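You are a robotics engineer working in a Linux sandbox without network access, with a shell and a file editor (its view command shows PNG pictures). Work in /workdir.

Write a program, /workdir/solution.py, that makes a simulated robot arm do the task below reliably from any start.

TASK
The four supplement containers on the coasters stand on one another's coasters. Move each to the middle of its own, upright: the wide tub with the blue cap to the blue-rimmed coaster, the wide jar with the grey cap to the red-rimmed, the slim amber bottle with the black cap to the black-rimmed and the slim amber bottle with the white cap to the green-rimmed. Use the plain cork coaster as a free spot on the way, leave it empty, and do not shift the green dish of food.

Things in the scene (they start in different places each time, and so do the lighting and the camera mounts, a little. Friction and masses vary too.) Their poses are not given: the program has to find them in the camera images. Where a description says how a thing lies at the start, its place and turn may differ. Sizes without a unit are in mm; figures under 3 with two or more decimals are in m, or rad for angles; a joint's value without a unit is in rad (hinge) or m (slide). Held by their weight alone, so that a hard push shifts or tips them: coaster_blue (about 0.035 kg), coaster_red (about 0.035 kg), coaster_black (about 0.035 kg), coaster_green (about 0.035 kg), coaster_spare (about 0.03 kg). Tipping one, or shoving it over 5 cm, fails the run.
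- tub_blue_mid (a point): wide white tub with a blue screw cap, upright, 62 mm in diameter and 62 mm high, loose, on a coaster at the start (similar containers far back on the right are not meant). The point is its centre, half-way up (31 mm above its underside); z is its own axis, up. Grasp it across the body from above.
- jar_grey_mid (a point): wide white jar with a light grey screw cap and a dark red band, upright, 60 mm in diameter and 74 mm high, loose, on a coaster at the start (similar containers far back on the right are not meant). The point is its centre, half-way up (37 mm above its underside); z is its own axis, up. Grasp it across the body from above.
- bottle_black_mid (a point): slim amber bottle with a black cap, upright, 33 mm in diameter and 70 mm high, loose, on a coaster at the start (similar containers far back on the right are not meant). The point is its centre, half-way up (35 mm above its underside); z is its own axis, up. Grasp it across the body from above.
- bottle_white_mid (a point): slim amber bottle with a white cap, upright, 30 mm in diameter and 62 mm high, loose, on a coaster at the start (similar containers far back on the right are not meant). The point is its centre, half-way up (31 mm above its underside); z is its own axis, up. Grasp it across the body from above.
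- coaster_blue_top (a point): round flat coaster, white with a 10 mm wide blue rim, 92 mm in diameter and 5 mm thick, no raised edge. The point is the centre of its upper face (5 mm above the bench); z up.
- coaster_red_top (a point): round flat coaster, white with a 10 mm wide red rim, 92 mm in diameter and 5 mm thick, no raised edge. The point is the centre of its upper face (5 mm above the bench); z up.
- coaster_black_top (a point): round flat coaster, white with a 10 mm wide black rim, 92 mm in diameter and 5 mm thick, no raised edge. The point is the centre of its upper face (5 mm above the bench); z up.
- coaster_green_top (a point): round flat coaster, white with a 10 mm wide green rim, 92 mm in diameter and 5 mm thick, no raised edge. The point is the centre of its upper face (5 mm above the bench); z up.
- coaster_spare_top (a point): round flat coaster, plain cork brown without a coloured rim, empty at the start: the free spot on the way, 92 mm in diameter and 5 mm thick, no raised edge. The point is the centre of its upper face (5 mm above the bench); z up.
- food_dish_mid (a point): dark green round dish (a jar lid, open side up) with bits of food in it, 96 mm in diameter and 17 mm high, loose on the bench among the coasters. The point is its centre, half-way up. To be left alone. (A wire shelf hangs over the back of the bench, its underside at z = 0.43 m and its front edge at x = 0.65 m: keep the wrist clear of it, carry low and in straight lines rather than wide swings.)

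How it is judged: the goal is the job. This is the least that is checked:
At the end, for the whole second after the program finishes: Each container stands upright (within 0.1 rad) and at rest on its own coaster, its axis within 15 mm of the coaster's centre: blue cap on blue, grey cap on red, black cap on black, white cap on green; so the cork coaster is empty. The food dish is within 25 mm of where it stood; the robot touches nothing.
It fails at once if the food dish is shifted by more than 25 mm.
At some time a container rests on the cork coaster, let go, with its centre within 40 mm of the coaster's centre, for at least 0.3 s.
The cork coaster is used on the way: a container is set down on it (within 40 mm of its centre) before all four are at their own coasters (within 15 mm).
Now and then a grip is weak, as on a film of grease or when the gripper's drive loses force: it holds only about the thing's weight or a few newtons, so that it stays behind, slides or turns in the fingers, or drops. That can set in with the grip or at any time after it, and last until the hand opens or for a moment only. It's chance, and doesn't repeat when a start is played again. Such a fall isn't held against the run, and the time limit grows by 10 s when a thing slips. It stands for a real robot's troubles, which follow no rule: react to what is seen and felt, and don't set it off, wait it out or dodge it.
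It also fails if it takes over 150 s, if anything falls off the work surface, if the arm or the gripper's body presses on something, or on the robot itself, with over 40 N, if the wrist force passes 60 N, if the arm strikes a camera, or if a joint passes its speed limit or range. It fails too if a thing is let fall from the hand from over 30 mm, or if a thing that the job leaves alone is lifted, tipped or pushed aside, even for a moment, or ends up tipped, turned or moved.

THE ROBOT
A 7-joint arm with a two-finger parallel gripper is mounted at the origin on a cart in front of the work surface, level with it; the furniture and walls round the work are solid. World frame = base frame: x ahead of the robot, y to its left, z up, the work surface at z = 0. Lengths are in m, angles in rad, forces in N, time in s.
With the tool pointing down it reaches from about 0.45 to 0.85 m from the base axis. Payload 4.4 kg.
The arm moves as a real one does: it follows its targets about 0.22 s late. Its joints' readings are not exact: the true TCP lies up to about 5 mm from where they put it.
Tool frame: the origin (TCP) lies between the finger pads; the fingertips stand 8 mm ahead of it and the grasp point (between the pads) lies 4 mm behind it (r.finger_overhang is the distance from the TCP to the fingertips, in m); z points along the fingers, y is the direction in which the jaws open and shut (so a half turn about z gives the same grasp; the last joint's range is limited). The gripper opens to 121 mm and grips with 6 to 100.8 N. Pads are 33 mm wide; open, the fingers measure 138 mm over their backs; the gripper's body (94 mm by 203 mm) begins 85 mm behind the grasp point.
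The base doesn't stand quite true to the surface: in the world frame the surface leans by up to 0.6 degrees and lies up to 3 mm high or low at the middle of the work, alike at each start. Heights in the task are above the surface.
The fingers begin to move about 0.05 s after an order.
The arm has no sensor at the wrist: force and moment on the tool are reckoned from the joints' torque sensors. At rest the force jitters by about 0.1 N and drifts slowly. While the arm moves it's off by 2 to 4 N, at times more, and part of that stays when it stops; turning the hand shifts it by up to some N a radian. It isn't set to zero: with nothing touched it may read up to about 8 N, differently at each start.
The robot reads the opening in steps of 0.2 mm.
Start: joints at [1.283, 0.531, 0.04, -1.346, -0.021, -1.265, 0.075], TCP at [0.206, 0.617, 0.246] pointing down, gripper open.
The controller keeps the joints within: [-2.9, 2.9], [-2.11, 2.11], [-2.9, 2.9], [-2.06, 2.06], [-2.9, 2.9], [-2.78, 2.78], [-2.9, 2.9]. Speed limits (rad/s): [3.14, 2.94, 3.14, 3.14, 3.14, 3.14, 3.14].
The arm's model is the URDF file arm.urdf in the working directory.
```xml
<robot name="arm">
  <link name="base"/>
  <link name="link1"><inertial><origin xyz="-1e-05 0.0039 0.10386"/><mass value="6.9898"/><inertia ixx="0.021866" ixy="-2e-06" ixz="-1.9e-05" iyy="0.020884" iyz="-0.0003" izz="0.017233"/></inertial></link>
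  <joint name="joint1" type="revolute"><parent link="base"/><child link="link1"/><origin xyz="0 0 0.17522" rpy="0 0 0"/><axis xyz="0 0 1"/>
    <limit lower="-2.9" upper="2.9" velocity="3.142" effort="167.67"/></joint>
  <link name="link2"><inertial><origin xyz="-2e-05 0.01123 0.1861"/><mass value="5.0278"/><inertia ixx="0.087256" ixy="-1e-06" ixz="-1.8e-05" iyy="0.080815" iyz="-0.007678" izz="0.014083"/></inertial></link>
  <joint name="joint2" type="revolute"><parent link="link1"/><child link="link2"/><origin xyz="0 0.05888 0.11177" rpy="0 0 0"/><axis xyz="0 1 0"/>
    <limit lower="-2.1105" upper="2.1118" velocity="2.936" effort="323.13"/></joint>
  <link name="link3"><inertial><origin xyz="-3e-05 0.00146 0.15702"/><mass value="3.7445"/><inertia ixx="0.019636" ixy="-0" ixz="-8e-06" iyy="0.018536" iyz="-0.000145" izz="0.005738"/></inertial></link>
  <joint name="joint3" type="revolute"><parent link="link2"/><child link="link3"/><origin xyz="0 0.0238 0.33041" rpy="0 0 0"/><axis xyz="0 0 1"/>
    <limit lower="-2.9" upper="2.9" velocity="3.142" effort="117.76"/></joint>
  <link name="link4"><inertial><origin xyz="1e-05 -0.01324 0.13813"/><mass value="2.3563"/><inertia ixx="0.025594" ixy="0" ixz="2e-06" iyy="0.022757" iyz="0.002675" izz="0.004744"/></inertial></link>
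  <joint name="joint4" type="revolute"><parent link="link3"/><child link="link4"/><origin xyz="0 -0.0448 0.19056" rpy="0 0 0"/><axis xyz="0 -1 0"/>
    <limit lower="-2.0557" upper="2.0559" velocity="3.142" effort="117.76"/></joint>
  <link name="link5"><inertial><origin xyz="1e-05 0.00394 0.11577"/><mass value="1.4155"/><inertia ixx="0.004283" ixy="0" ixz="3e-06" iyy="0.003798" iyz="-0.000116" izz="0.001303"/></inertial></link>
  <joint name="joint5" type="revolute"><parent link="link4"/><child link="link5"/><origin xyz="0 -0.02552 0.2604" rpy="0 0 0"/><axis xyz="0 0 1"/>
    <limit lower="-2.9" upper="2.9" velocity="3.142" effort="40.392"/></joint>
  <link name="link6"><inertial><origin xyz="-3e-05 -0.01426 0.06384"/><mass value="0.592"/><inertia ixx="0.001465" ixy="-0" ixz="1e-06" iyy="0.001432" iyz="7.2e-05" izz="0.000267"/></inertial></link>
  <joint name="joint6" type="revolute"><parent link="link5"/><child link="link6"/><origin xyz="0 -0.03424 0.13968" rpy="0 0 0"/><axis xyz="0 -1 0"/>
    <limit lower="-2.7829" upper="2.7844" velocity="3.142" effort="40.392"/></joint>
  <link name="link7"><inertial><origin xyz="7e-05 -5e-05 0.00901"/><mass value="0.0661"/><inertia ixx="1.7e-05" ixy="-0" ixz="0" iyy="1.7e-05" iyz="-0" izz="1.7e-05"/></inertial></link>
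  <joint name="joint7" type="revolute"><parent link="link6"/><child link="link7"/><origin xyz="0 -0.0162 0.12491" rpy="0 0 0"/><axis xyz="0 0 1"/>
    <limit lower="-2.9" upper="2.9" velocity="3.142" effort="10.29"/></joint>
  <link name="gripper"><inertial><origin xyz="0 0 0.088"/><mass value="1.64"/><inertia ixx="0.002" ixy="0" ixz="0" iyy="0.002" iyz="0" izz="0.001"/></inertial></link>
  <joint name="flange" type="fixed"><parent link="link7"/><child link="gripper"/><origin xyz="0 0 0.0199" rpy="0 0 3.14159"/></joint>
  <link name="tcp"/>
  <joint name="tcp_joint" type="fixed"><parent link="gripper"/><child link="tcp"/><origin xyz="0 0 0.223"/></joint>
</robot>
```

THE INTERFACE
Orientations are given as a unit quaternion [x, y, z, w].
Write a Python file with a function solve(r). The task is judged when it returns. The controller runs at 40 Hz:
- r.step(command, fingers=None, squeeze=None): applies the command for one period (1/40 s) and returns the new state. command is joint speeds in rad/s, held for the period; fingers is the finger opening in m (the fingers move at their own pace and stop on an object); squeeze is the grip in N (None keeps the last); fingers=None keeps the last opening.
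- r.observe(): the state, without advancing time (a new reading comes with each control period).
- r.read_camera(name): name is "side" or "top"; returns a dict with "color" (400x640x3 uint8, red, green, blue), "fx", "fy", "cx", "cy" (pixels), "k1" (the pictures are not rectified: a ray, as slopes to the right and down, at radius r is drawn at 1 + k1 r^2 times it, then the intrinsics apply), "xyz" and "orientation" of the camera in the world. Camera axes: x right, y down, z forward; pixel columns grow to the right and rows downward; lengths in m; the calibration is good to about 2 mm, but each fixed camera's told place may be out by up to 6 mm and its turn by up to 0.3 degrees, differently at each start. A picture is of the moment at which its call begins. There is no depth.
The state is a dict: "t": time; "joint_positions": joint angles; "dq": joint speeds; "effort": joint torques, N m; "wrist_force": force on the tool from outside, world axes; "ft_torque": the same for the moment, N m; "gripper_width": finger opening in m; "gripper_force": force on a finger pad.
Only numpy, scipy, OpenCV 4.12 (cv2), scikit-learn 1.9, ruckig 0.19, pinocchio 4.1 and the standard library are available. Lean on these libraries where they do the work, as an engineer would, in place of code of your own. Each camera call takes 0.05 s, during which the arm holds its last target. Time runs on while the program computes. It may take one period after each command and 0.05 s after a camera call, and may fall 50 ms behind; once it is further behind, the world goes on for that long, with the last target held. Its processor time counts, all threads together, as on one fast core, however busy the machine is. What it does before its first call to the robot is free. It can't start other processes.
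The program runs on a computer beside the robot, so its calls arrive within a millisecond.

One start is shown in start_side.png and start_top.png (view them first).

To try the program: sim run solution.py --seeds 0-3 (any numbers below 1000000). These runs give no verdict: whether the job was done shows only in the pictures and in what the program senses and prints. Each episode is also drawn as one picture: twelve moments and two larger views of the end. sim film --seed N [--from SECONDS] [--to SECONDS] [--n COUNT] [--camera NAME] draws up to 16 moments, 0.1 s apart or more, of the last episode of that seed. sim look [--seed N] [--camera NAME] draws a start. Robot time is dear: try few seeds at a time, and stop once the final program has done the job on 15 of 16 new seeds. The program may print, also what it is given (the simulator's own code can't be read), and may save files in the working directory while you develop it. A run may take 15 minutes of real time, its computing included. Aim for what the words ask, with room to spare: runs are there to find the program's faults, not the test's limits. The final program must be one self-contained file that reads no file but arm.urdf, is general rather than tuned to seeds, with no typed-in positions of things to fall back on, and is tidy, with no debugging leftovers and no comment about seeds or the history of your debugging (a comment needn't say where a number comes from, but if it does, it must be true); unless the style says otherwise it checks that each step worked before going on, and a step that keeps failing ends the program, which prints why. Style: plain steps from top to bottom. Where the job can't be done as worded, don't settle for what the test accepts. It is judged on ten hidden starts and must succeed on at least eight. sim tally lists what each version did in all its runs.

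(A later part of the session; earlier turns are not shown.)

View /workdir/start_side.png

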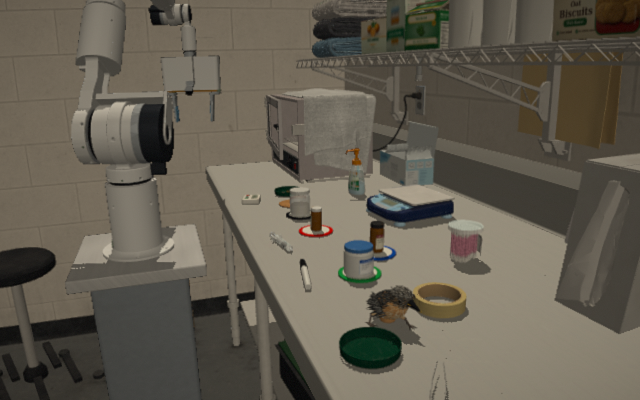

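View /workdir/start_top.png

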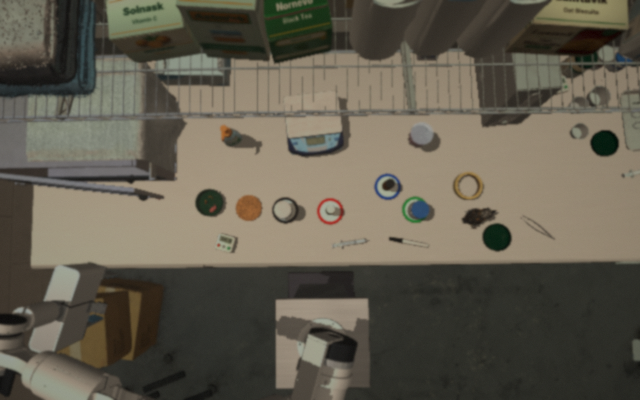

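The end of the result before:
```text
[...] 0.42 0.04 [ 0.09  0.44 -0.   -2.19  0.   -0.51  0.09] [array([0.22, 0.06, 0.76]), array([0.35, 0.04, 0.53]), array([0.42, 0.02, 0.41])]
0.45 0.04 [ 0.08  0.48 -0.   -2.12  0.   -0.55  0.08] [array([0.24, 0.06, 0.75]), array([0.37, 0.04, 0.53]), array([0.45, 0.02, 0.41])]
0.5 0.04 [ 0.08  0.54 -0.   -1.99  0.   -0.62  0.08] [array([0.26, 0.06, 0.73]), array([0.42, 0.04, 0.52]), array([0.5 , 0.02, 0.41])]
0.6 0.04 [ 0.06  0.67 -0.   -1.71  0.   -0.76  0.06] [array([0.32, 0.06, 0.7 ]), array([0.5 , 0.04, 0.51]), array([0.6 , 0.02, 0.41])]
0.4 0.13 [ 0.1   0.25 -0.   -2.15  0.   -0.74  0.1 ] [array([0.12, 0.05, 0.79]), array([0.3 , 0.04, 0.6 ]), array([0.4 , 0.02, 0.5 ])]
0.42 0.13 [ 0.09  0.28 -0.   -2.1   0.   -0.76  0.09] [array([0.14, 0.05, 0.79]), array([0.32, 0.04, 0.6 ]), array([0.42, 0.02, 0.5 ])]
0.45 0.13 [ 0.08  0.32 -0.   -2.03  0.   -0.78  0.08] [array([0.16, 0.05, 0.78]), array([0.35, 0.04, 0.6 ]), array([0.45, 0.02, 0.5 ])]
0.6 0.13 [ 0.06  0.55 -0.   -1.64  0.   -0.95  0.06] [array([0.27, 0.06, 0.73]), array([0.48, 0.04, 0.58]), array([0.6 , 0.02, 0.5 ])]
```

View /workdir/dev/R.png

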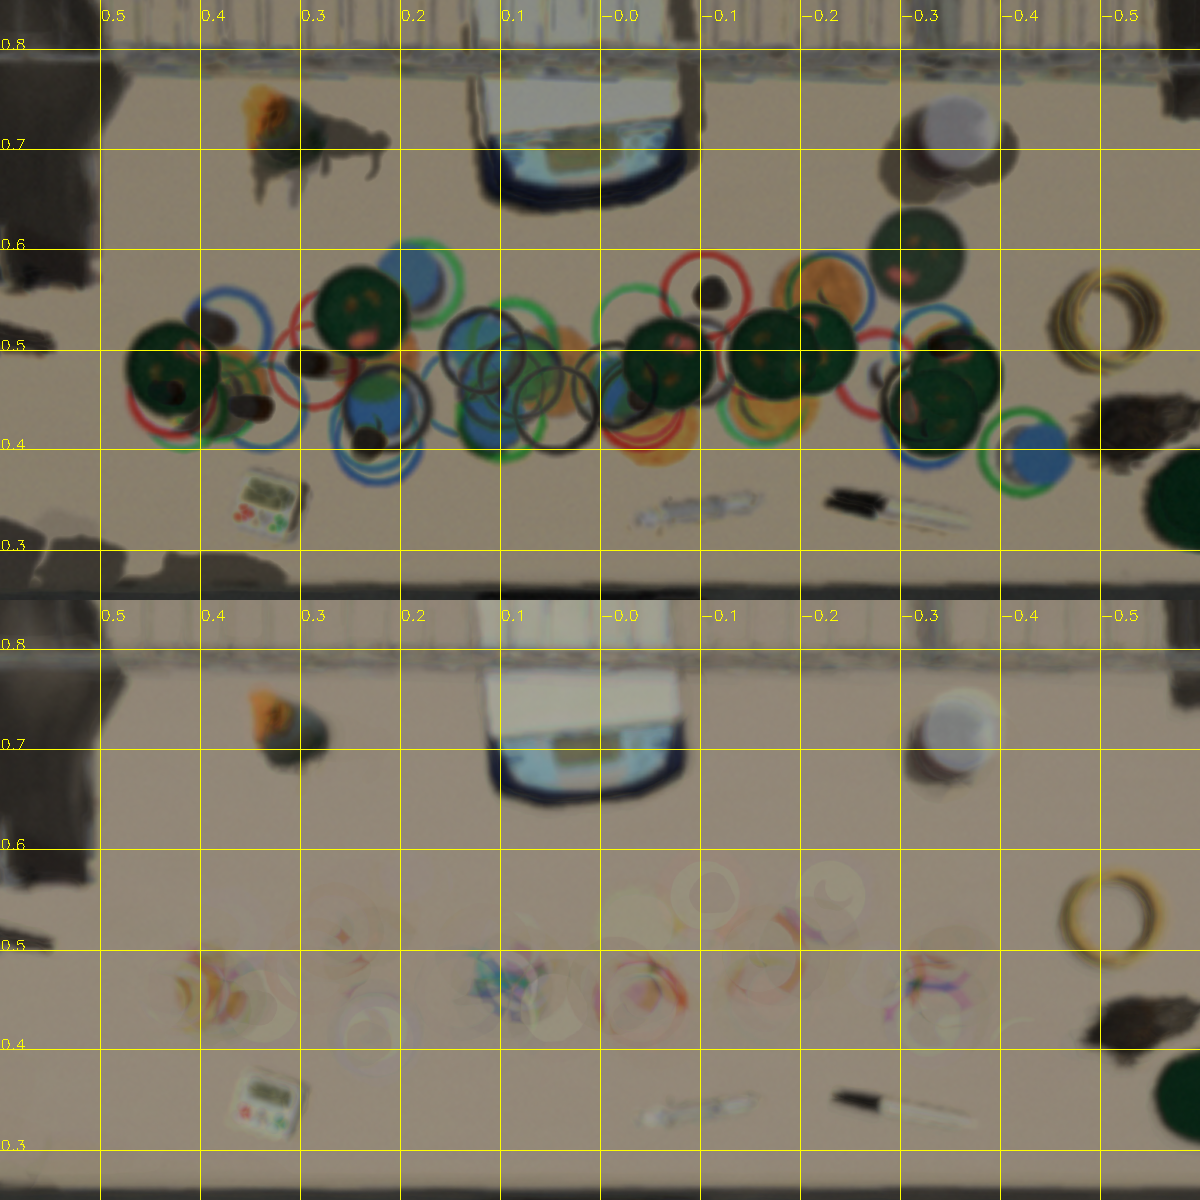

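```bash
cd /workdir; cat > k.py <<'E'
import numpy as np, pinocchio as pin
m=pin.buildModelFromUrdf('arm.urdf');D=m.createData();fid=m.getFrameId('tcp')
for x,z in [(.43,.055),(.43,.12)]:
  for q3 in np.arange(-2,2.01,.25):
    q=np.array([-q3*.6, 0.6, q3, -1.9, 0.0, -.7, 0.])
    T=pin.SE3(np.diag([1.,-1,-1]),np.array([x,0,z]))
    for i in range(300):
        pin.framesForwardKinematics(m,D,q);M=D.oMf[fid]
        e=np.r_[T.translation-M.translation,pin.log3(T.rotation@M.rotation.T)]
        J=pin.computeFrameJacobian(m,D,q,fid,pin.LOCAL_WORLD_ALIGNED);J[:,2]=0
        q=q+.2*np.linalg.pinv(J)@e
    print(x,z,q.round(2),[D.oMi[j].translation.round(2) for j in (4,5,6)],np.abs(e).max().round(4))
E
python k.py
cat > v3.py <<'E'
import numpy as np,pickle,glob,cv2
from scipy.spatial.transform import Rotation as Rot
fs=sorted(glob.glob('dev/g_*.pkl'))
d=pickle.load(open(fs[0],'rb'))
im=np.mean([c['color'] for c in d['side']],0).astype('u1')
a=cv2.resize(im[180:305,280:420],None,fx=8,fy=8,interpolation=cv2.INTER_CUBIC)
b=cv2.resize(im[5:130,130:230],None,fx=8,fy=8,interpolation=cv2.INTER_CUBIC)
cv2.imwrite('dev/Z.png',np.clip(np.hstack([a,b])[...,::-1]*1.4,0,255))
E
python v3.py
```

View /workdir/dev/Z.png

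```text
0.43 0.055 [-41.3   18.26  -2.     4.12  62.1    5.43 -67.98] [array([ 0.24, -0.24,  0.7 ]), array([ 0.34, -0.07,  0.51]), array([0.42, 0.01, 0.42])] 0.0
0.43 0.055 [ 0.65  1.57 -1.75 -1.9   1.51 -1.74 -1.26] [array([0.36, 0.39, 0.33]), array([0.44, 0.15, 0.4 ]), array([0.45, 0.  , 0.42])] 0.0
0.43 0.055 [ 0.72  1.33 -1.5  -1.9   1.36 -1.43 -1.15] [array([0.32, 0.39, 0.45]), array([0.42, 0.15, 0.44]), array([0.44, 0.01, 0.42])] 0.0
0.43 0.055 [ 0.74  1.08 -1.25 -1.91  1.18 -1.14 -1.  ] [array([0.28, 0.35, 0.57]), array([0.4 , 0.13, 0.48]), array([0.44, 0.01, 0.42])] 0.0
0.43 0.055 [ 0.69  0.87 -1.   -1.93  0.95 -0.91 -0.81] [array([0.25, 0.28, 0.65]), array([0.39, 0.11, 0.51]), array([0.44, 0.01, 0.42])] 0.0
0.43 0.055 [ 0.59  0.7  -0.75 -1.97  0.7  -0.75 -0.59] [array([0.23, 0.22, 0.71]), array([0.38, 0.09, 0.53]), array([0.44, 0.01, 0.42])] 0.0
0.43 0.055 [ 0.45  0.58 -0.5  -2.03  0.45 -0.65 -0.35] [array([0.22, 0.15, 0.74]), array([0.37, 0.08, 0.53]), array([0.44, 0.02, 0.42])] 0.0
0.43 0.055 [ 0.28  0.49 -0.25 -2.09  0.21 -0.59 -0.12] [array([0.21, 0.1 , 0.75]), array([0.36, 0.06, 0.54]), array([0.43, 0.02, 0.42])] 0.0
0.43 0.055 [ 0.09  0.43 -0.   -2.15  0.   -0.56  0.09] [array([0.21, 0.06, 0.76]), array([0.35, 0.04, 0.54]), array([0.43, 0.02, 0.42])] 0.0
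0.43 0.055 [-0.11  0.39  0.25 -2.22 -0.18 -0.56  0.27] [array([0.21, 0.02, 0.77]), array([0.35, 0.03, 0.54]), array([0.43, 0.02, 0.42])] 0.0
0.43 0.055 [-0.31  0.37  0.5  -2.28 -0.33 -0.56  0.44] [array([ 0.21, -0.02,  0.77]), array([0.34, 0.01, 0.54]), array([0.42, 0.01, 0.42])] 0.0
0.43 0.055 [-0.5   0.37  0.75 -2.33 -0.46 -0.59  0.6 ] [array([ 0.21, -0.06,  0.76]), array([ 0.34, -0.  ,  0.54]), array([0.42, 0.01, 0.42])] 0.0
0.43 0.055 [-0.69  0.39  1.   -2.37 -0.58 -0.63  0.76] [array([ 0.22, -0.1 ,  0.75]), array([ 0.34, -0.02,  0.54]), array([0.42, 0.01, 0.42])] 0.0
0.43 0.055 [-0.85  0.45  1.25 -2.41 -0.69 -0.7   0.92] [array([ 0.22, -0.15,  0.74]), array([ 0.34, -0.04,  0.53]), array([0.42, 0.01, 0.42])] 0.0
0.43 0.055 [-1.    0.56  1.5  -2.44 -0.8  -0.84  1.09] [array([ 0.24, -0.22,  0.7 ]), array([ 0.34, -0.07,  0.52]), array([0.42, 0.01, 0.42])] 0.0
0.43 0.055 [-1.09  0.77  1.75 -2.45 -0.89 -1.07  1.26] [array([ 0.26, -0.31,  0.63]), array([ 0.34, -0.1 ,  0.49]), array([0.41, 0.  , 0.42])] 0.0
0.43 0.055 [-1.1   1.08  2.   -2.46 -0.94 -1.44  1.42] [array([ 0.31, -0.38,  0.5 ]), array([ 0.36, -0.13,  0.44]), array([0.41, 0.  , 0.42])] 0.0
0.43 0.12 [-28.87  18.25  -2.     4.39  52.78   1.07 -52.6 ] [array([ 0.21, -0.27,  0.69]), array([ 0.38, -0.12,  0.56]), array([ 0.44, -0.01,  0.49])] 0.0
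0.43 0.12 [ 0.67  1.41 -1.75 -1.85  1.37 -1.7  -1.2 ] [array([0.34, 0.39, 0.41]), array([0.43, 0.15, 0.47]), array([0.45, 0.01, 0.49])] 0.0
0.43 0.12 [ 0.76  1.17 -1.5  -1.85  1.2  -1.4  -1.04] [array([0.28, 0.37, 0.53]), array([0.4 , 0.14, 0.51]), array([0.44, 0.01, 0.49])] 0.0
0.43 0.12 [ 0.77  0.93 -1.25 -1.86  0.99 -1.14 -0.85] [array([0.23, 0.32, 0.63]), array([0.38, 0.13, 0.55]), array([0.44, 0.01, 0.49])] 0.0
0.43 0.12 [ 0.73  0.72 -1.   -1.89  0.74 -0.96 -0.62] [array([0.2 , 0.25, 0.7 ]), array([0.37, 0.11, 0.57]), array([0.44, 0.01, 0.49])] 0.0
0.43 0.12 [ 0.62  0.56 -0.75 -1.93  0.51 -0.84 -0.4 ] [array([0.18, 0.19, 0.74]), array([0.35, 0.09, 0.58]), array([0.44, 0.01, 0.49])] 0.0
0.43 0.12 [ 0.47  0.45 -0.5  -1.98  0.3  -0.78 -0.2 ] [array([0.16, 0.13, 0.77]), array([0.34, 0.07, 0.59]), array([0.43, 0.02, 0.49])] 0.0
0.43 0.12 [ 0.29  0.37 -0.25 -2.04  0.13 -0.75 -0.04] [array([0.16, 0.09, 0.78]), array([0.34, 0.05, 0.59]), array([0.43, 0.02, 0.49])] 0.0
0.43 0.12 [ 0.09  0.31 -0.   -2.09  0.   -0.74  0.09] [array([0.15, 0.05, 0.78]), array([0.33, 0.04, 0.59]), array([0.43, 0.02, 0.49])] 0.0
0.43 0.12 [-0.12  0.27  0.25 -2.15 -0.1  -0.74  0.2 ] [array([0.15, 0.02, 0.79]), array([0.33, 0.03, 0.59]), array([0.43, 0.02, 0.49])] 0.0
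0.43 0.12 [-0.32  0.25  0.5  -2.2  -0.17 -0.74  0.3 ] [array([ 0.15, -0.01,  0.79]), array([0.33, 0.02, 0.59]), array([0.43, 0.02, 0.49])] 0.0
0.43 0.12 [-0.52  0.23  0.75 -2.24 -0.24 -0.74  0.39] [array([ 0.16, -0.03,  0.79]), array([0.32, 0.01, 0.59]), array([0.42, 0.01, 0.49])] 0.0
0.43 0.12 [-0.71  0.24  1.   -2.28 -0.29 -0.75  0.49] [array([ 0.16, -0.06,  0.78]), array([ 0.32, -0.  ,  0.59]), array([0.42, 0.01, 0.49])] 0.0
0.43 0.12 [-0.9   0.26  1.25 -2.32 -0.35 -0.77  0.6 ] [array([ 0.16, -0.09,  0.78]), array([ 0.32, -0.01,  0.59]), array([0.42, 0.01, 0.49])] 0.0
0.43 0.12 [-1.06  0.32  1.5  -2.34 -0.44 -0.82  0.75] [array([ 0.17, -0.14,  0.77]), array([ 0.32, -0.03,  0.58]), array([0.42, 0.01, 0.49])] 0.0
0.43 0.12 [-1.18  0.47  1.75 -2.37 -0.58 -0.95  0.96] [array([ 0.19, -0.22,  0.73]), array([ 0.32, -0.06,  0.57]), array([0.42, 0.01, 0.49])] 0.0
0.43 0.12 [ -7.48  -5.51   2.    -2.38   5.55  -1.24 -11.34] [array([ 0.24, -0.33,  0.63]), array([ 0.34, -0.11,  0.53]), array([0.41, 0.01, 0.49])] 0.0
[ WARN:0@0.236] global loadsave.cpp:1063 imwrite_ Unsupported depth image for selected encoder is fallbacked to CV_8U.
```

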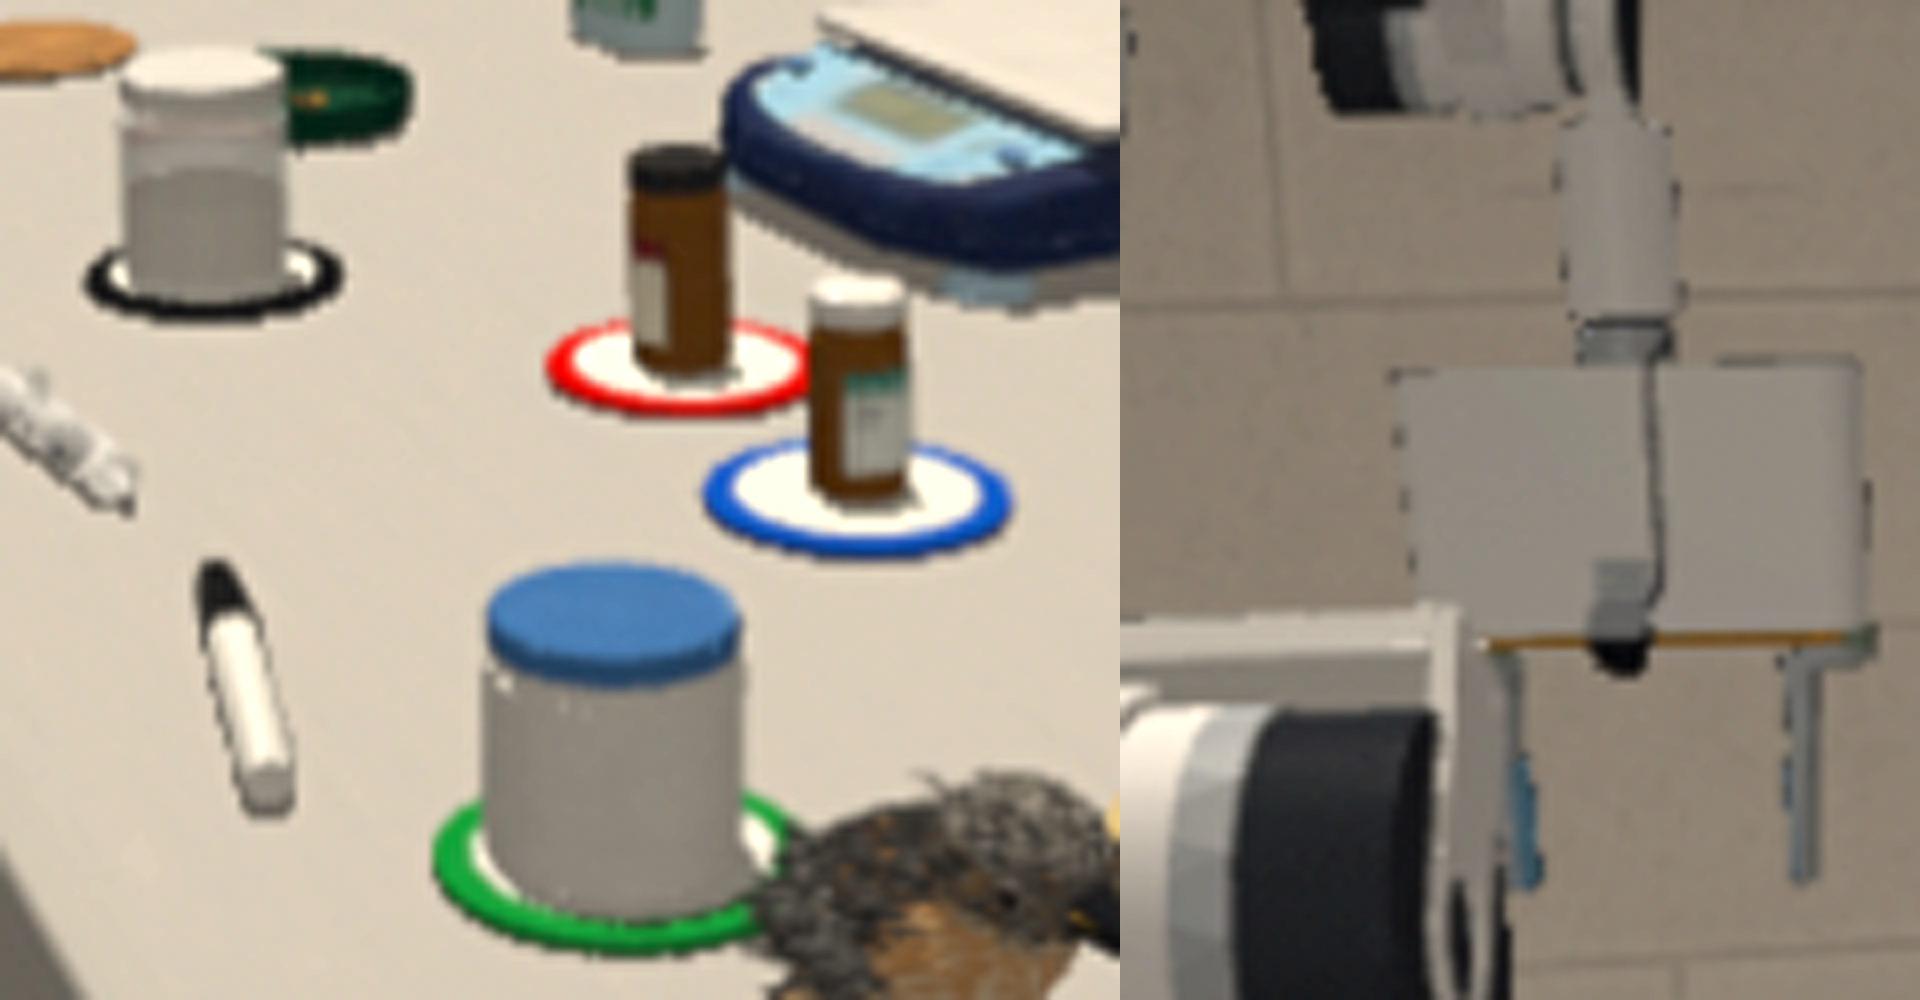

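```bash
cd /workdir; cat > per.py <<'E'
import numpy as np, cv2
from collections import namedtuple
from scipy.optimize import least_squares, linear_sum_assignment
from scipy.spatial.transform import Rotation
Container = namedtuple("Container", "radius cap_radius height home")
CONTAINERS = {
    "blue tub": Container(0.031, 0.030, 0.062, "blue"),
    "grey jar": Container(0.030, 0.0285, 0.074, "red"),
    "black bottle": Container(0.0165, 0.0155, 0.070, "black"),
    "white bottle": Container(0.015, 0.014, 0.062, "green"),
}
COASTER_R, COASTER_H, RIM = 0.046, 0.005, 0.010
CELL=0.002
BLUR=0.0033
GRID = np.stack(np.meshgrid(np.arange(0.22, 0.76, CELL), np.arange(-0.62, 0.62, CELL), indexing="ij"), -1)
def project(cam, points):
    p = (points - cam["xyz"]) @ Rotation.from_quat(cam["orientation"]).as_matrix()
    s = p[..., :2] / p[..., 2:]
    s = s * (1 + cam["k1"] * (s ** 2).sum(-1, keepdims=True))
    return s * [cam["fx"], cam["fy"]] + [cam["cx"], cam["cy"]]
def plan_view(frames):
    cam=frames[0]
    img=np.mean([f["color"] for f in frames],0,dtype=np.float32)
    uv=project(cam,np.dstack([GRID,np.full(GRID.shape[:2],COASTER_H)])).astype(np.float32)
    v=cv2.remap(img,uv[...,0],uv[...,1],cv2.INTER_CUBIC)
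    return v/np.median(v[40:200:4,60:-60:4],axis=(0,1)), cam["xyz"]
def ring(a,b):
    n=int(b/CELL)+1
    d=np.hypot(*np.mgrid[-n:n+1,-n:n+1])*CELL
    k=((d>=a)&(d<=b)).astype(np.float32)
    return k/k.sum()
def find_discs(v):
    R,G,B=np.moveaxis(v,-1,0); tot=R+G+B+0.1
    ramp=lambda x,a,b: np.clip((x-a)/(b-a),0,1).astype(np.float32)
    mean=lambda f,a,b: cv2.filter2D(f,-1,ring(a,b))
    green=ramp((G-np.maximum(R,B))/tot,.02,.08)
    dark=ramp(v.max(-1),.75,.5)
    rims={"red":ramp((R-np.maximum(G,B))/tot,.08,.25),"blue":ramp((B-np.maximum(R,G))/tot,.04,.14),"green":green*ramp(G,.4,.6),"black":dark*ramp(np.ptp(v,axis=-1),.25,.12)}
    cork=ramp((R-B)/tot,.08,.18)*ramp((G-B)/tot,.01,.05)
    dish=dark*green
    sc={n:mean(f,.038,.044)-.5*mean(f,.050,.056)-.5*mean(f,0,.03)*(n!='blue') for n,f in rims.items()}
    sc['cork']=mean(cork,0,.044)-mean(cork,.05,.056)
    sc['dish']=mean(dish,0,.046)-mean(dish,.052,.058)
    out={}
    ok=(abs(GRID[...,1])<.52)&(GRID[...,0]>.32)&(GRID[...,0]<.66)
    for n,s in sc.items():
        s=s*ok
        i=np.unravel_index(s.argmax(),s.shape)
        second=(s*(np.linalg.norm(GRID-GRID[i],axis=-1)>.06)).max()
        out[n]=(GRID[i],s[i],second)
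    return out
def seg_dist(P,a,b):
    d=b-a; t=np.clip((P-a)@d/(d@d+1e-12),0,1)
    q=P-a-t[...,None]*d
    return np.hypot(q[...,0],q[...,1])
def fill(d): return np.clip(.5-d/CELL,0,1)
def fit(v,eye,kind,p0,coasters,own,sh0,blur=BLUR,k=None):
    k=k or CONTAINERS[kind]
    i,j=np.round((p0-GRID[0,0])/CELL).astype(int); n=32
    P=GRID[i-n:i+n,j-n:j+n]; I=v[i-n:i+n,j-n:j+n]
    keep=(np.linalg.norm(P-p0,axis=-1)<.060)&(np.indices((2*n,2*n)).sum(0)%2==0)
    Y=I[keep]
    near={m:c for m,c in coasters.items() if np.linalg.norm(c-p0)<.11}
    mag=(eye[2]-COASTER_H)/(eye[2]-COASTER_H-k.height)
    def render(x):
        p,c,sh,dim=x[:2],x[2:4],x[4:6],x[6]
        L=[np.ones(P.shape[:2])]
        def paint(m):
            L[:]=[l*(1-m) for l in L]+[m]
        for m,cc in near.items():
            d=np.linalg.norm(P-(c if m==own else cc),axis=-1)
            paint(fill(d-COASTER_R))
            if m!='cork': paint(fill(d-COASTER_R+RIM))
        s=1-dim*fill(seg_dist(P,p,p+sh)-k.radius)
        L[:]=[l*s for l in L]
        top=eye[:2]+(p-eye[:2])*mag
        paint(fill(seg_dist(P,p,p+(top-p)*.82)-k.radius*(1+mag)/2))
        paint(fill(seg_dist(P,p+(top-p)*.85,top)-k.cap_radius*mag))
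        paint(fill(np.linalg.norm(P-top,axis=-1)-k.cap_radius*mag))
        A=cv2.GaussianBlur(np.dstack(L).astype(np.float32),(0,0),blur/CELL)
        a=A[keep].astype(float)
        prior=np.full((len(L),3),1.0); prior[-3:]=np.array(COL[kind])
        w=np.r_[np.full(len(L)-3,.01),3,3,3]
        col=np.linalg.solve(a.T@a+np.diag(w),a.T@Y+w[:,None]*prior)
        return A,a,col,np.sqrt(w)[:,None]*(col-prior)
    def res(x):
        A,a,col,pr=render(x)
        return np.r_[(a@col-Y).ravel(),pr.ravel(),(x[2:4]-coasters[own])*20,x[4:6]*3,(x[6]-.4)*3]
    x0=np.r_[p0,coasters[own],sh0,.4]
    s=least_squares(res,x0,x_scale=[.003]*4+[.01]*2+[.1],max_nfev=15,ftol=1e-3,jac=lambda x:(lambda r0:np.stack([(res(x+h*e)-r0)/h for h,e in zip([3e-4]*6+[.01],np.eye(7))],1))(res(x)))
    A,a,col,_=render(s.x)
    return s.x,np.sqrt(2*s.cost/Y.size),col,I,A@col
COL={"blue tub":[[.6,.6,.6],[.2,.4,.7],[.35,.7,1.15]],"grey jar":[[.6,.6,.6],[.6,.6,.6],[1.15,1.2,1.25]],"black bottle":[[.3,.2,.1],[.12,.12,.12],[.22,.22,.22]],"white bottle":[[.3,.2,.1],[.6,.6,.6],[1.15,1.2,1.25]]}
if __name__=="__main__":
    import glob,pickle,time
    rows=[]
    for f in sorted(glob.glob('dev/g_*.pkl')):
        d=pickle.load(open(f,'rb')); v,eye=plan_view(d['top'])
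        o=find_discs(v); print({n:(p.round(3).tolist(),round(float(s),2),round(float(s2),2)) for n,(p,s,s2) in o.items()})
        cs={n:o[n][0] for n in o if n!='dish'}
        row=[]
        for m in ('blue','red','black','green'):
            t=time.time()
            F={k:min((fit(v,eye,k,cs[m],cs,m,np.array(sh)) for sh in [(.01,0),(-.005,.009),(-.005,-.009)]),key=lambda z:z[1]) for k in CONTAINERS}
            k=min(F,key=lambda k:F[k][1]); x,e,col,I,M=F[k]
            print('  ',m,k,[round(F[k][1],3) for k in F],'off',((x[:2]-x[2:4])*1e3).round(1),'dc',((x[2:4]-cs[m])*1e3).round(1),'sh',(x[4:6]*1e3).round(0),x[6].round(2),col[-3:].round(2).tolist(),round(time.time()-t,2))
            row+=[I[::-1,::-1],M[::-1,::-1]]
        rows.append(np.hstack(row))
    cv2.imwrite('dev/F.png',cv2.resize(np.clip(np.vstack(rows)*160,0,255).astype('u1')[...,::-1],None,fx=3,fy=3,interpolation=cv2.INTER_CUBIC))
E
OMP_NUM_THREADS=1 python per.py
```

View /workdir/dev/F.png

```text
{'red': ([0.554, -0.104], 0.97, 0.11), 'blue': ([0.556, -0.23], 1.0, 0.26), 'green': ([0.398, -0.424], 0.72, 0.15), 'black': ([0.442, 0.044], 0.94, 0.46), 'cork': ([0.462, 0.378], 0.99, 0.16), 'dish': ([0.536, 0.238], 0.83, 0.06)}
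   blue white bottle [np.float64(0.124), np.float64(0.118), np.float64(0.074), np.float64(0.042)] off [0.6 1.7] dc [-1.2  0.4] sh [ -0. -13.] 0.39 [[0.57, 0.52, 0.48], [0.72, 0.72, 0.75], [1.29, 1.32, 1.35]] 0.82
   red black bottle [np.float64(0.206), np.float64(0.202), np.float64(0.052), np.float64(0.056)] off [-3.6  0.1] dc [ 0.9 -0.9] sh [  1. -12.] 0.52 [[0.74, 0.71, 0.66], [0.04, 0.01, -0.01], [0.23, 0.23, 0.22]] 0.97
   black grey jar [np.float64(0.044), np.float64(0.036), np.float64(0.097), np.float64(0.079)] off [-3.7 -1.9] dc [-1.   0.2] sh [  1. -15.] 0.5 [[0.78, 0.79, 0.81], [0.61, 0.61, 0.61], [1.25, 1.27, 1.31]] 0.96
   green blue tub [np.float64(0.036), np.float64(0.053), np.float64(0.105), np.float64(0.113)] off [-2.4  1. ] dc [-0.2  1.4] sh [ 3. -2.] 0.39 [[0.62, 0.64, 0.67], [0.43, 0.49, 0.63], [0.29, 0.56, 0.95]] 0.88
{'red': ([0.444, -0.04], 0.99, 0.13), 'blue': ([0.41, 0.222], 1.0, 0.27), 'green': ([0.432, 0.102], 0.89, 0.14), 'black': ([0.45, -0.324], 0.55, 0.53), 'cork': ([0.454, -0.174], 1.0, 0.17), 'dish': ([0.48, 0.426], 0.83, 0.06)}
   blue black bottle [np.float64(0.185), np.float64(0.18), np.float64(0.047), np.float64(0.056)] off [-0.9  1.2] dc [-0.8  0.3] sh [-8. 11.] 0.48 [[0.7, 0.7, 0.64], [0.02, -0.0, -0.02], [0.2, 0.2, 0.19]] 0.87
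   red white bottle [np.float64(0.113), np.float64(0.105), np.float64(0.059), np.float64(0.028)] off [0.2 3.2] dc [-0.9 -0.2] sh [-9.  9.] 0.5 [[0.28, 0.19, 0.11], [0.6, 0.6, 0.61], [1.27, 1.34, 1.39]] 0.99
   black grey jar [np.float64(0.047), np.float64(0.033), np.float64(0.175), np.float64(0.186)] off [-1.3 -3.9] dc [-1.3  0. ] sh [-11.  14.] 0.55 [[0.46, 0.46, 0.46], [0.61, 0.6, 0.6], [1.22, 1.24, 1.27]] 0.96
   green blue tub [np.float64(0.029), np.float64(0.04), np.float64(0.12), np.float64(0.124)] off [-3.2  1.9] dc [ 1.1 -2.4] sh [-6. 10.] 0.58 [[0.66, 0.67, 0.6], [0.21, 0.4, 0.64], [0.29, 0.58, 1.02]] 1.14
{'red': ([0.496, -0.158], 0.95, 0.1), 'blue': ([0.444, 0.338], 1.0, 0.29), 'green': ([0.522, -0.038], 1.0, 0.13), 'black': ([0.464, 0.098], 0.74, 0.49), 'cork': ([0.494, 0.228], 0.99, 0.16), 'dish': ([0.44, -0.334], 0.82, 0.05)}
   blue black bottle [np.float64(0.227), np.float64(0.219), np.float64(0.039), np.float64(0.059)] off [-2.   2.9] dc [0.  0.2] sh [1. 9.] 0.36 [[0.27, 0.2, 0.14], [0.13, 0.11, 0.09], [0.24, 0.24, 0.25]] 0.89
   red white bottle [np.float64(0.12), np.float64(0.113), np.float64(0.069), np.float64(0.038)] off [ 1.5 -3.6] dc [-1.  -0.5] sh [ 6. -2.] 0.37 [[0.53, 0.47, 0.42], [0.64, 0.64, 0.65], [1.38, 1.4, 1.44]] 0.74
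   black blue tub [np.float64(0.03), np.float64(0.037), np.float64(0.12), np.float64(0.12)] off [-4.5  1. ] dc [0.1 0.7] sh [0. 9.] 0.39 [[0.74, 0.7, 0.64], [0.26, 0.39, 0.64], [0.35, 0.67, 1.15]] 1.1
   green grey jar [np.float64(0.049), np.float64(0.035), np.float64(0.08), np.float64(0.057)] off [-2.4 -2.8] dc [-0.9  0.8] sh [6. 1.] 0.4 [[0.81, 0.86, 0.84], [0.61, 0.57, 0.59], [1.35, 1.37, 1.4]] 1.0
{'red': ([0.484, 0.288], 0.94, 0.11), 'blue': ([0.458, 0.14], 1.0, 0.27), 'green': ([0.442, 0.418], 0.49, 0.13), 'black': ([0.464, -0.014], 0.91, 0.51), 'cork': ([0.484, -0.352], 0.98, 0.17), 'dish': ([0.496, -0.174], 0.81, 0.13)}
   blue white bottle [np.float64(0.136), np.float64(0.133), np.float64(0.062), np.float64(0.04)] off [ 3.  -0.7] dc [-0.1 -1.1] sh [ -3. -36.] 0.51 [[0.31, 0.25, 0.21], [0.59, 0.6, 0.61], [1.06, 1.11, 1.15]] 0.93
   red black bottle [np.float64(0.217), np.float64(0.213), np.float64(0.056), np.float64(0.073)] off [-0.1 -3.1] dc [ 0.5 -0.4] sh [ -3. -38.] 0.56 [[0.26, 0.22, 0.19], [0.04, 0.03, 0.03], [0.2, 0.2, 0.2]] 0.89
   black blue tub [np.float64(0.033), np.float64(0.045), np.float64(0.114), np.float64(0.121)] off [-3.9 -0.7] dc [ 0.3 -0.1] sh [ -2. -30.] 0.62 [[0.5, 0.48, 0.47], [0.21, 0.37, 0.64], [0.24, 0.47, 0.82]] 0.83
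   green grey jar [np.float64(0.052), np.float64(0.043), np.float64(0.14), np.float64(0.135)] off [1.3 5.1] dc [ 1. -1.] sh [ -4. -42.] 0.65 [[0.32, 0.31, 0.31], [0.7, 0.65, 0.65], [1.05, 1.13, 1.15]] 1.09
{'red': ([0.476, -0.278], 0.91, 0.12), 'blue': ([0.518, 0.374], 0.96, 0.27), 'green': ([0.568, 0.182], 0.75, 0.14), 'black': ([0.49, -0.096], 0.82, 0.56), 'cork': ([0.48, 0.048], 0.98, 0.06), 'dish': ([0.594, -0.316], 0.55, 0.04)}
   blue black bottle [np.float64(0.146), np.float64(0.139), np.float64(0.028), np.float64(0.056)] off [1.9 5.8] dc [-0.6 -0.6] sh [-11.   1.] 0.23 [[0.31, 0.26, 0.23], [0.18, 0.17, 0.17], [0.3, 0.3, 0.32]] 0.93
   red white bottle [np.float64(0.105), np.float64(0.102), np.float64(0.054), np.float64(0.027)] off [-0.9 -4. ] dc [ 0.3 -0.3] sh [-9.  1.] 0.26 [[0.42, 0.38, 0.36], [0.62, 0.64, 0.68], [1.01, 1.09, 1.25]] 0.86
   black grey jar [np.float64(0.034), np.float64(0.022), np.float64(0.075), np.float64(0.064)] off [-0.4 -2. ] dc [-1.3  0.9] sh [-3.  2.] 0.4 [[0.59, 0.57, 0.55], [0.57, 0.58, 0.61], [1.0, 1.08, 1.24]] 0.8
   green blue tub [np.float64(0.026), np.float64(0.039), np.float64(0.099), np.float64(0.101)] off [0.1 2.8] dc [-1.6 -0.3] sh [-12.   2.] 0.27 [[0.51, 0.49, 0.49], [0.18, 0.32, 0.55], [0.39, 0.65, 1.06]] 0.94
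{'red': ([0.52, 0.266], 0.96, 0.1), 'blue': ([0.502, -0.334], 1.0, 0.32), 'green': ([0.452, 0.384], 0.74, 0.14), 'black': ([0.5, 0.118], 0.96, 0.53), 'cork': ([0.428, -0.056], 0.99, 0.13), 'dish': ([0.502, -0.21], 0.8, 0.06)}
   blue black bottle [np.float64(0.178), np.float64(0.171), np.float64(0.033), np.float64(0.056)] off [ 1.3 -3.8] dc [ 0.6 -1.1] sh [ 0. -1.] 0.35 [[0.21, 0.15, 0.11], [0.12, 0.1, 0.09], [0.22, 0.22, 0.25]] 0.81
   red white bottle [np.float64(0.11), np.float64(0.108), np.float64(0.059), np.float64(0.032)] off [ 0.3 -3.7] dc [-0.4  0.3] sh [ 7. 12.] 0.39 [[0.39, 0.32, 0.3], [0.6, 0.63, 0.7], [1.02, 1.08, 1.33]] 0.64
   black blue tub [np.float64(0.03), np.float64(0.041), np.float64(0.058), np.float64(0.076)] off [-0.8 -2.7] dc [-1.1 -1.4] sh [-4. -4.] 0.41 [[0.49, 0.43, 0.4], [0.16, 0.32, 0.61], [0.32, 0.61, 1.05]] 0.86
   green grey jar [np.float64(0.042), np.float64(0.037), np.float64(0.139), np.float64(0.146)] off [ 2.5 -1.9] dc [0.8 0.1] sh [5. 7.] 0.39 [[0.41, 0.38, 0.37], [0.61, 0.61, 0.68], [1.0, 1.06, 1.27]] 0.87
{'red': ([0.452, -0.04], 0.9, 0.09), 'blue': ([0.422, 0.226], 1.0, 0.36), 'green': ([0.448, -0.162], 0.78, 0.14), 'black': ([0.474, 0.08], 0.82, 0.54), 'cork': ([0.464, 0.406], 0.99, 0.11), 'dish': ([0.474, -0.354], 0.81, 0.07)}
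   blue white bottle [np.float64(0.103), np.float64(0.1), np.float64(0.054), np.float64(0.025)] off [1.6 4.1] dc [0.2 0.6] sh [4. 4.] 0.39 [[0.32, 0.29, 0.35], [0.6, 0.61, 0.65], [1.01, 1.08, 1.38]] 0.71
   red black bottle [np.float64(0.178), np.float64(0.173), np.float64(0.031), np.float64(0.061)] off [ 0.3 -1.5] dc [-0.4  0.7] sh [ 7. 10.] 0.25 [[0.28, 0.2, 0.16], [0.12, 0.12, 0.13], [0.24, 0.22, 0.22]] 0.89
   black blue tub [np.float64(0.03), np.float64(0.045), np.float64(0.09), np.float64(0.088)] off [ 2.3 -3.8] dc [ 0.6 -0.8] sh [7. 9.] 0.39 [[0.54, 0.52, 0.59], [0.21, 0.32, 0.56], [0.34, 0.62, 1.07]] 0.97
   green grey jar [np.float64(0.047), np.float64(0.035), np.float64(0.109), np.float64(0.103)] off [ 1.5 -4.4] dc [-0.1  0.1] sh [ 8. 12.] 0.36 [[0.5, 0.46, 0.51], [0.51, 0.51, 0.53], [1.0, 1.07, 1.36]] 1.04
{'red': ([0.458, 0.428], 0.94, 0.1), 'blue': ([0.426, -0.328], 1.0, 0.32), 'green': ([0.506, 0.086], 1.0, 0.13), 'black': ([0.442, 0.214], 0.84, 0.51), 'cork': ([0.55, -0.216], 0.99, 0.16), 'dish': ([0.486, -0.068], 0.82, 0.05)}
   blue white bottle [np.float64(0.151), np.float64(0.152), np.float64(0.064), np.float64(0.033)] off [-4.2 -1.3] dc [0.4 0.1] sh [2. 4.] 0.38 [[0.24, 0.23, 0.21], [0.58, 0.61, 0.68], [1.09, 1.21, 1.37]] 0.93
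   red black bottle [np.float64(0.208), np.float64(0.203), np.float64(0.062), np.float64(0.064)] off [-1.5 -4.6] dc [-0.6 -0.5] sh [4. 4.] 0.36 [[0.29, 0.26, 0.24], [0.01, -0.0, -0.02], [0.26, 0.26, 0.29]] 0.75
   black blue tub [np.float64(0.028), np.float64(0.042), np.float64(0.087), np.float64(0.084)] off [ 0.5 -1.3] dc [ 0.2 -0.2] sh [ 6. 14.] 0.44 [[0.53, 0.53, 0.52], [0.17, 0.28, 0.54], [0.3, 0.61, 1.07]] 0.78
   green grey jar [np.float64(0.037), np.float64(0.027), np.float64(0.072), np.float64(0.079)] off [-2.7 -4.4] dc [0.4 0.7] sh [7. 6.] 0.41 [[0.56, 0.61, 0.66], [0.58, 0.56, 0.57], [1.08, 1.2, 1.37]] 0.94
```

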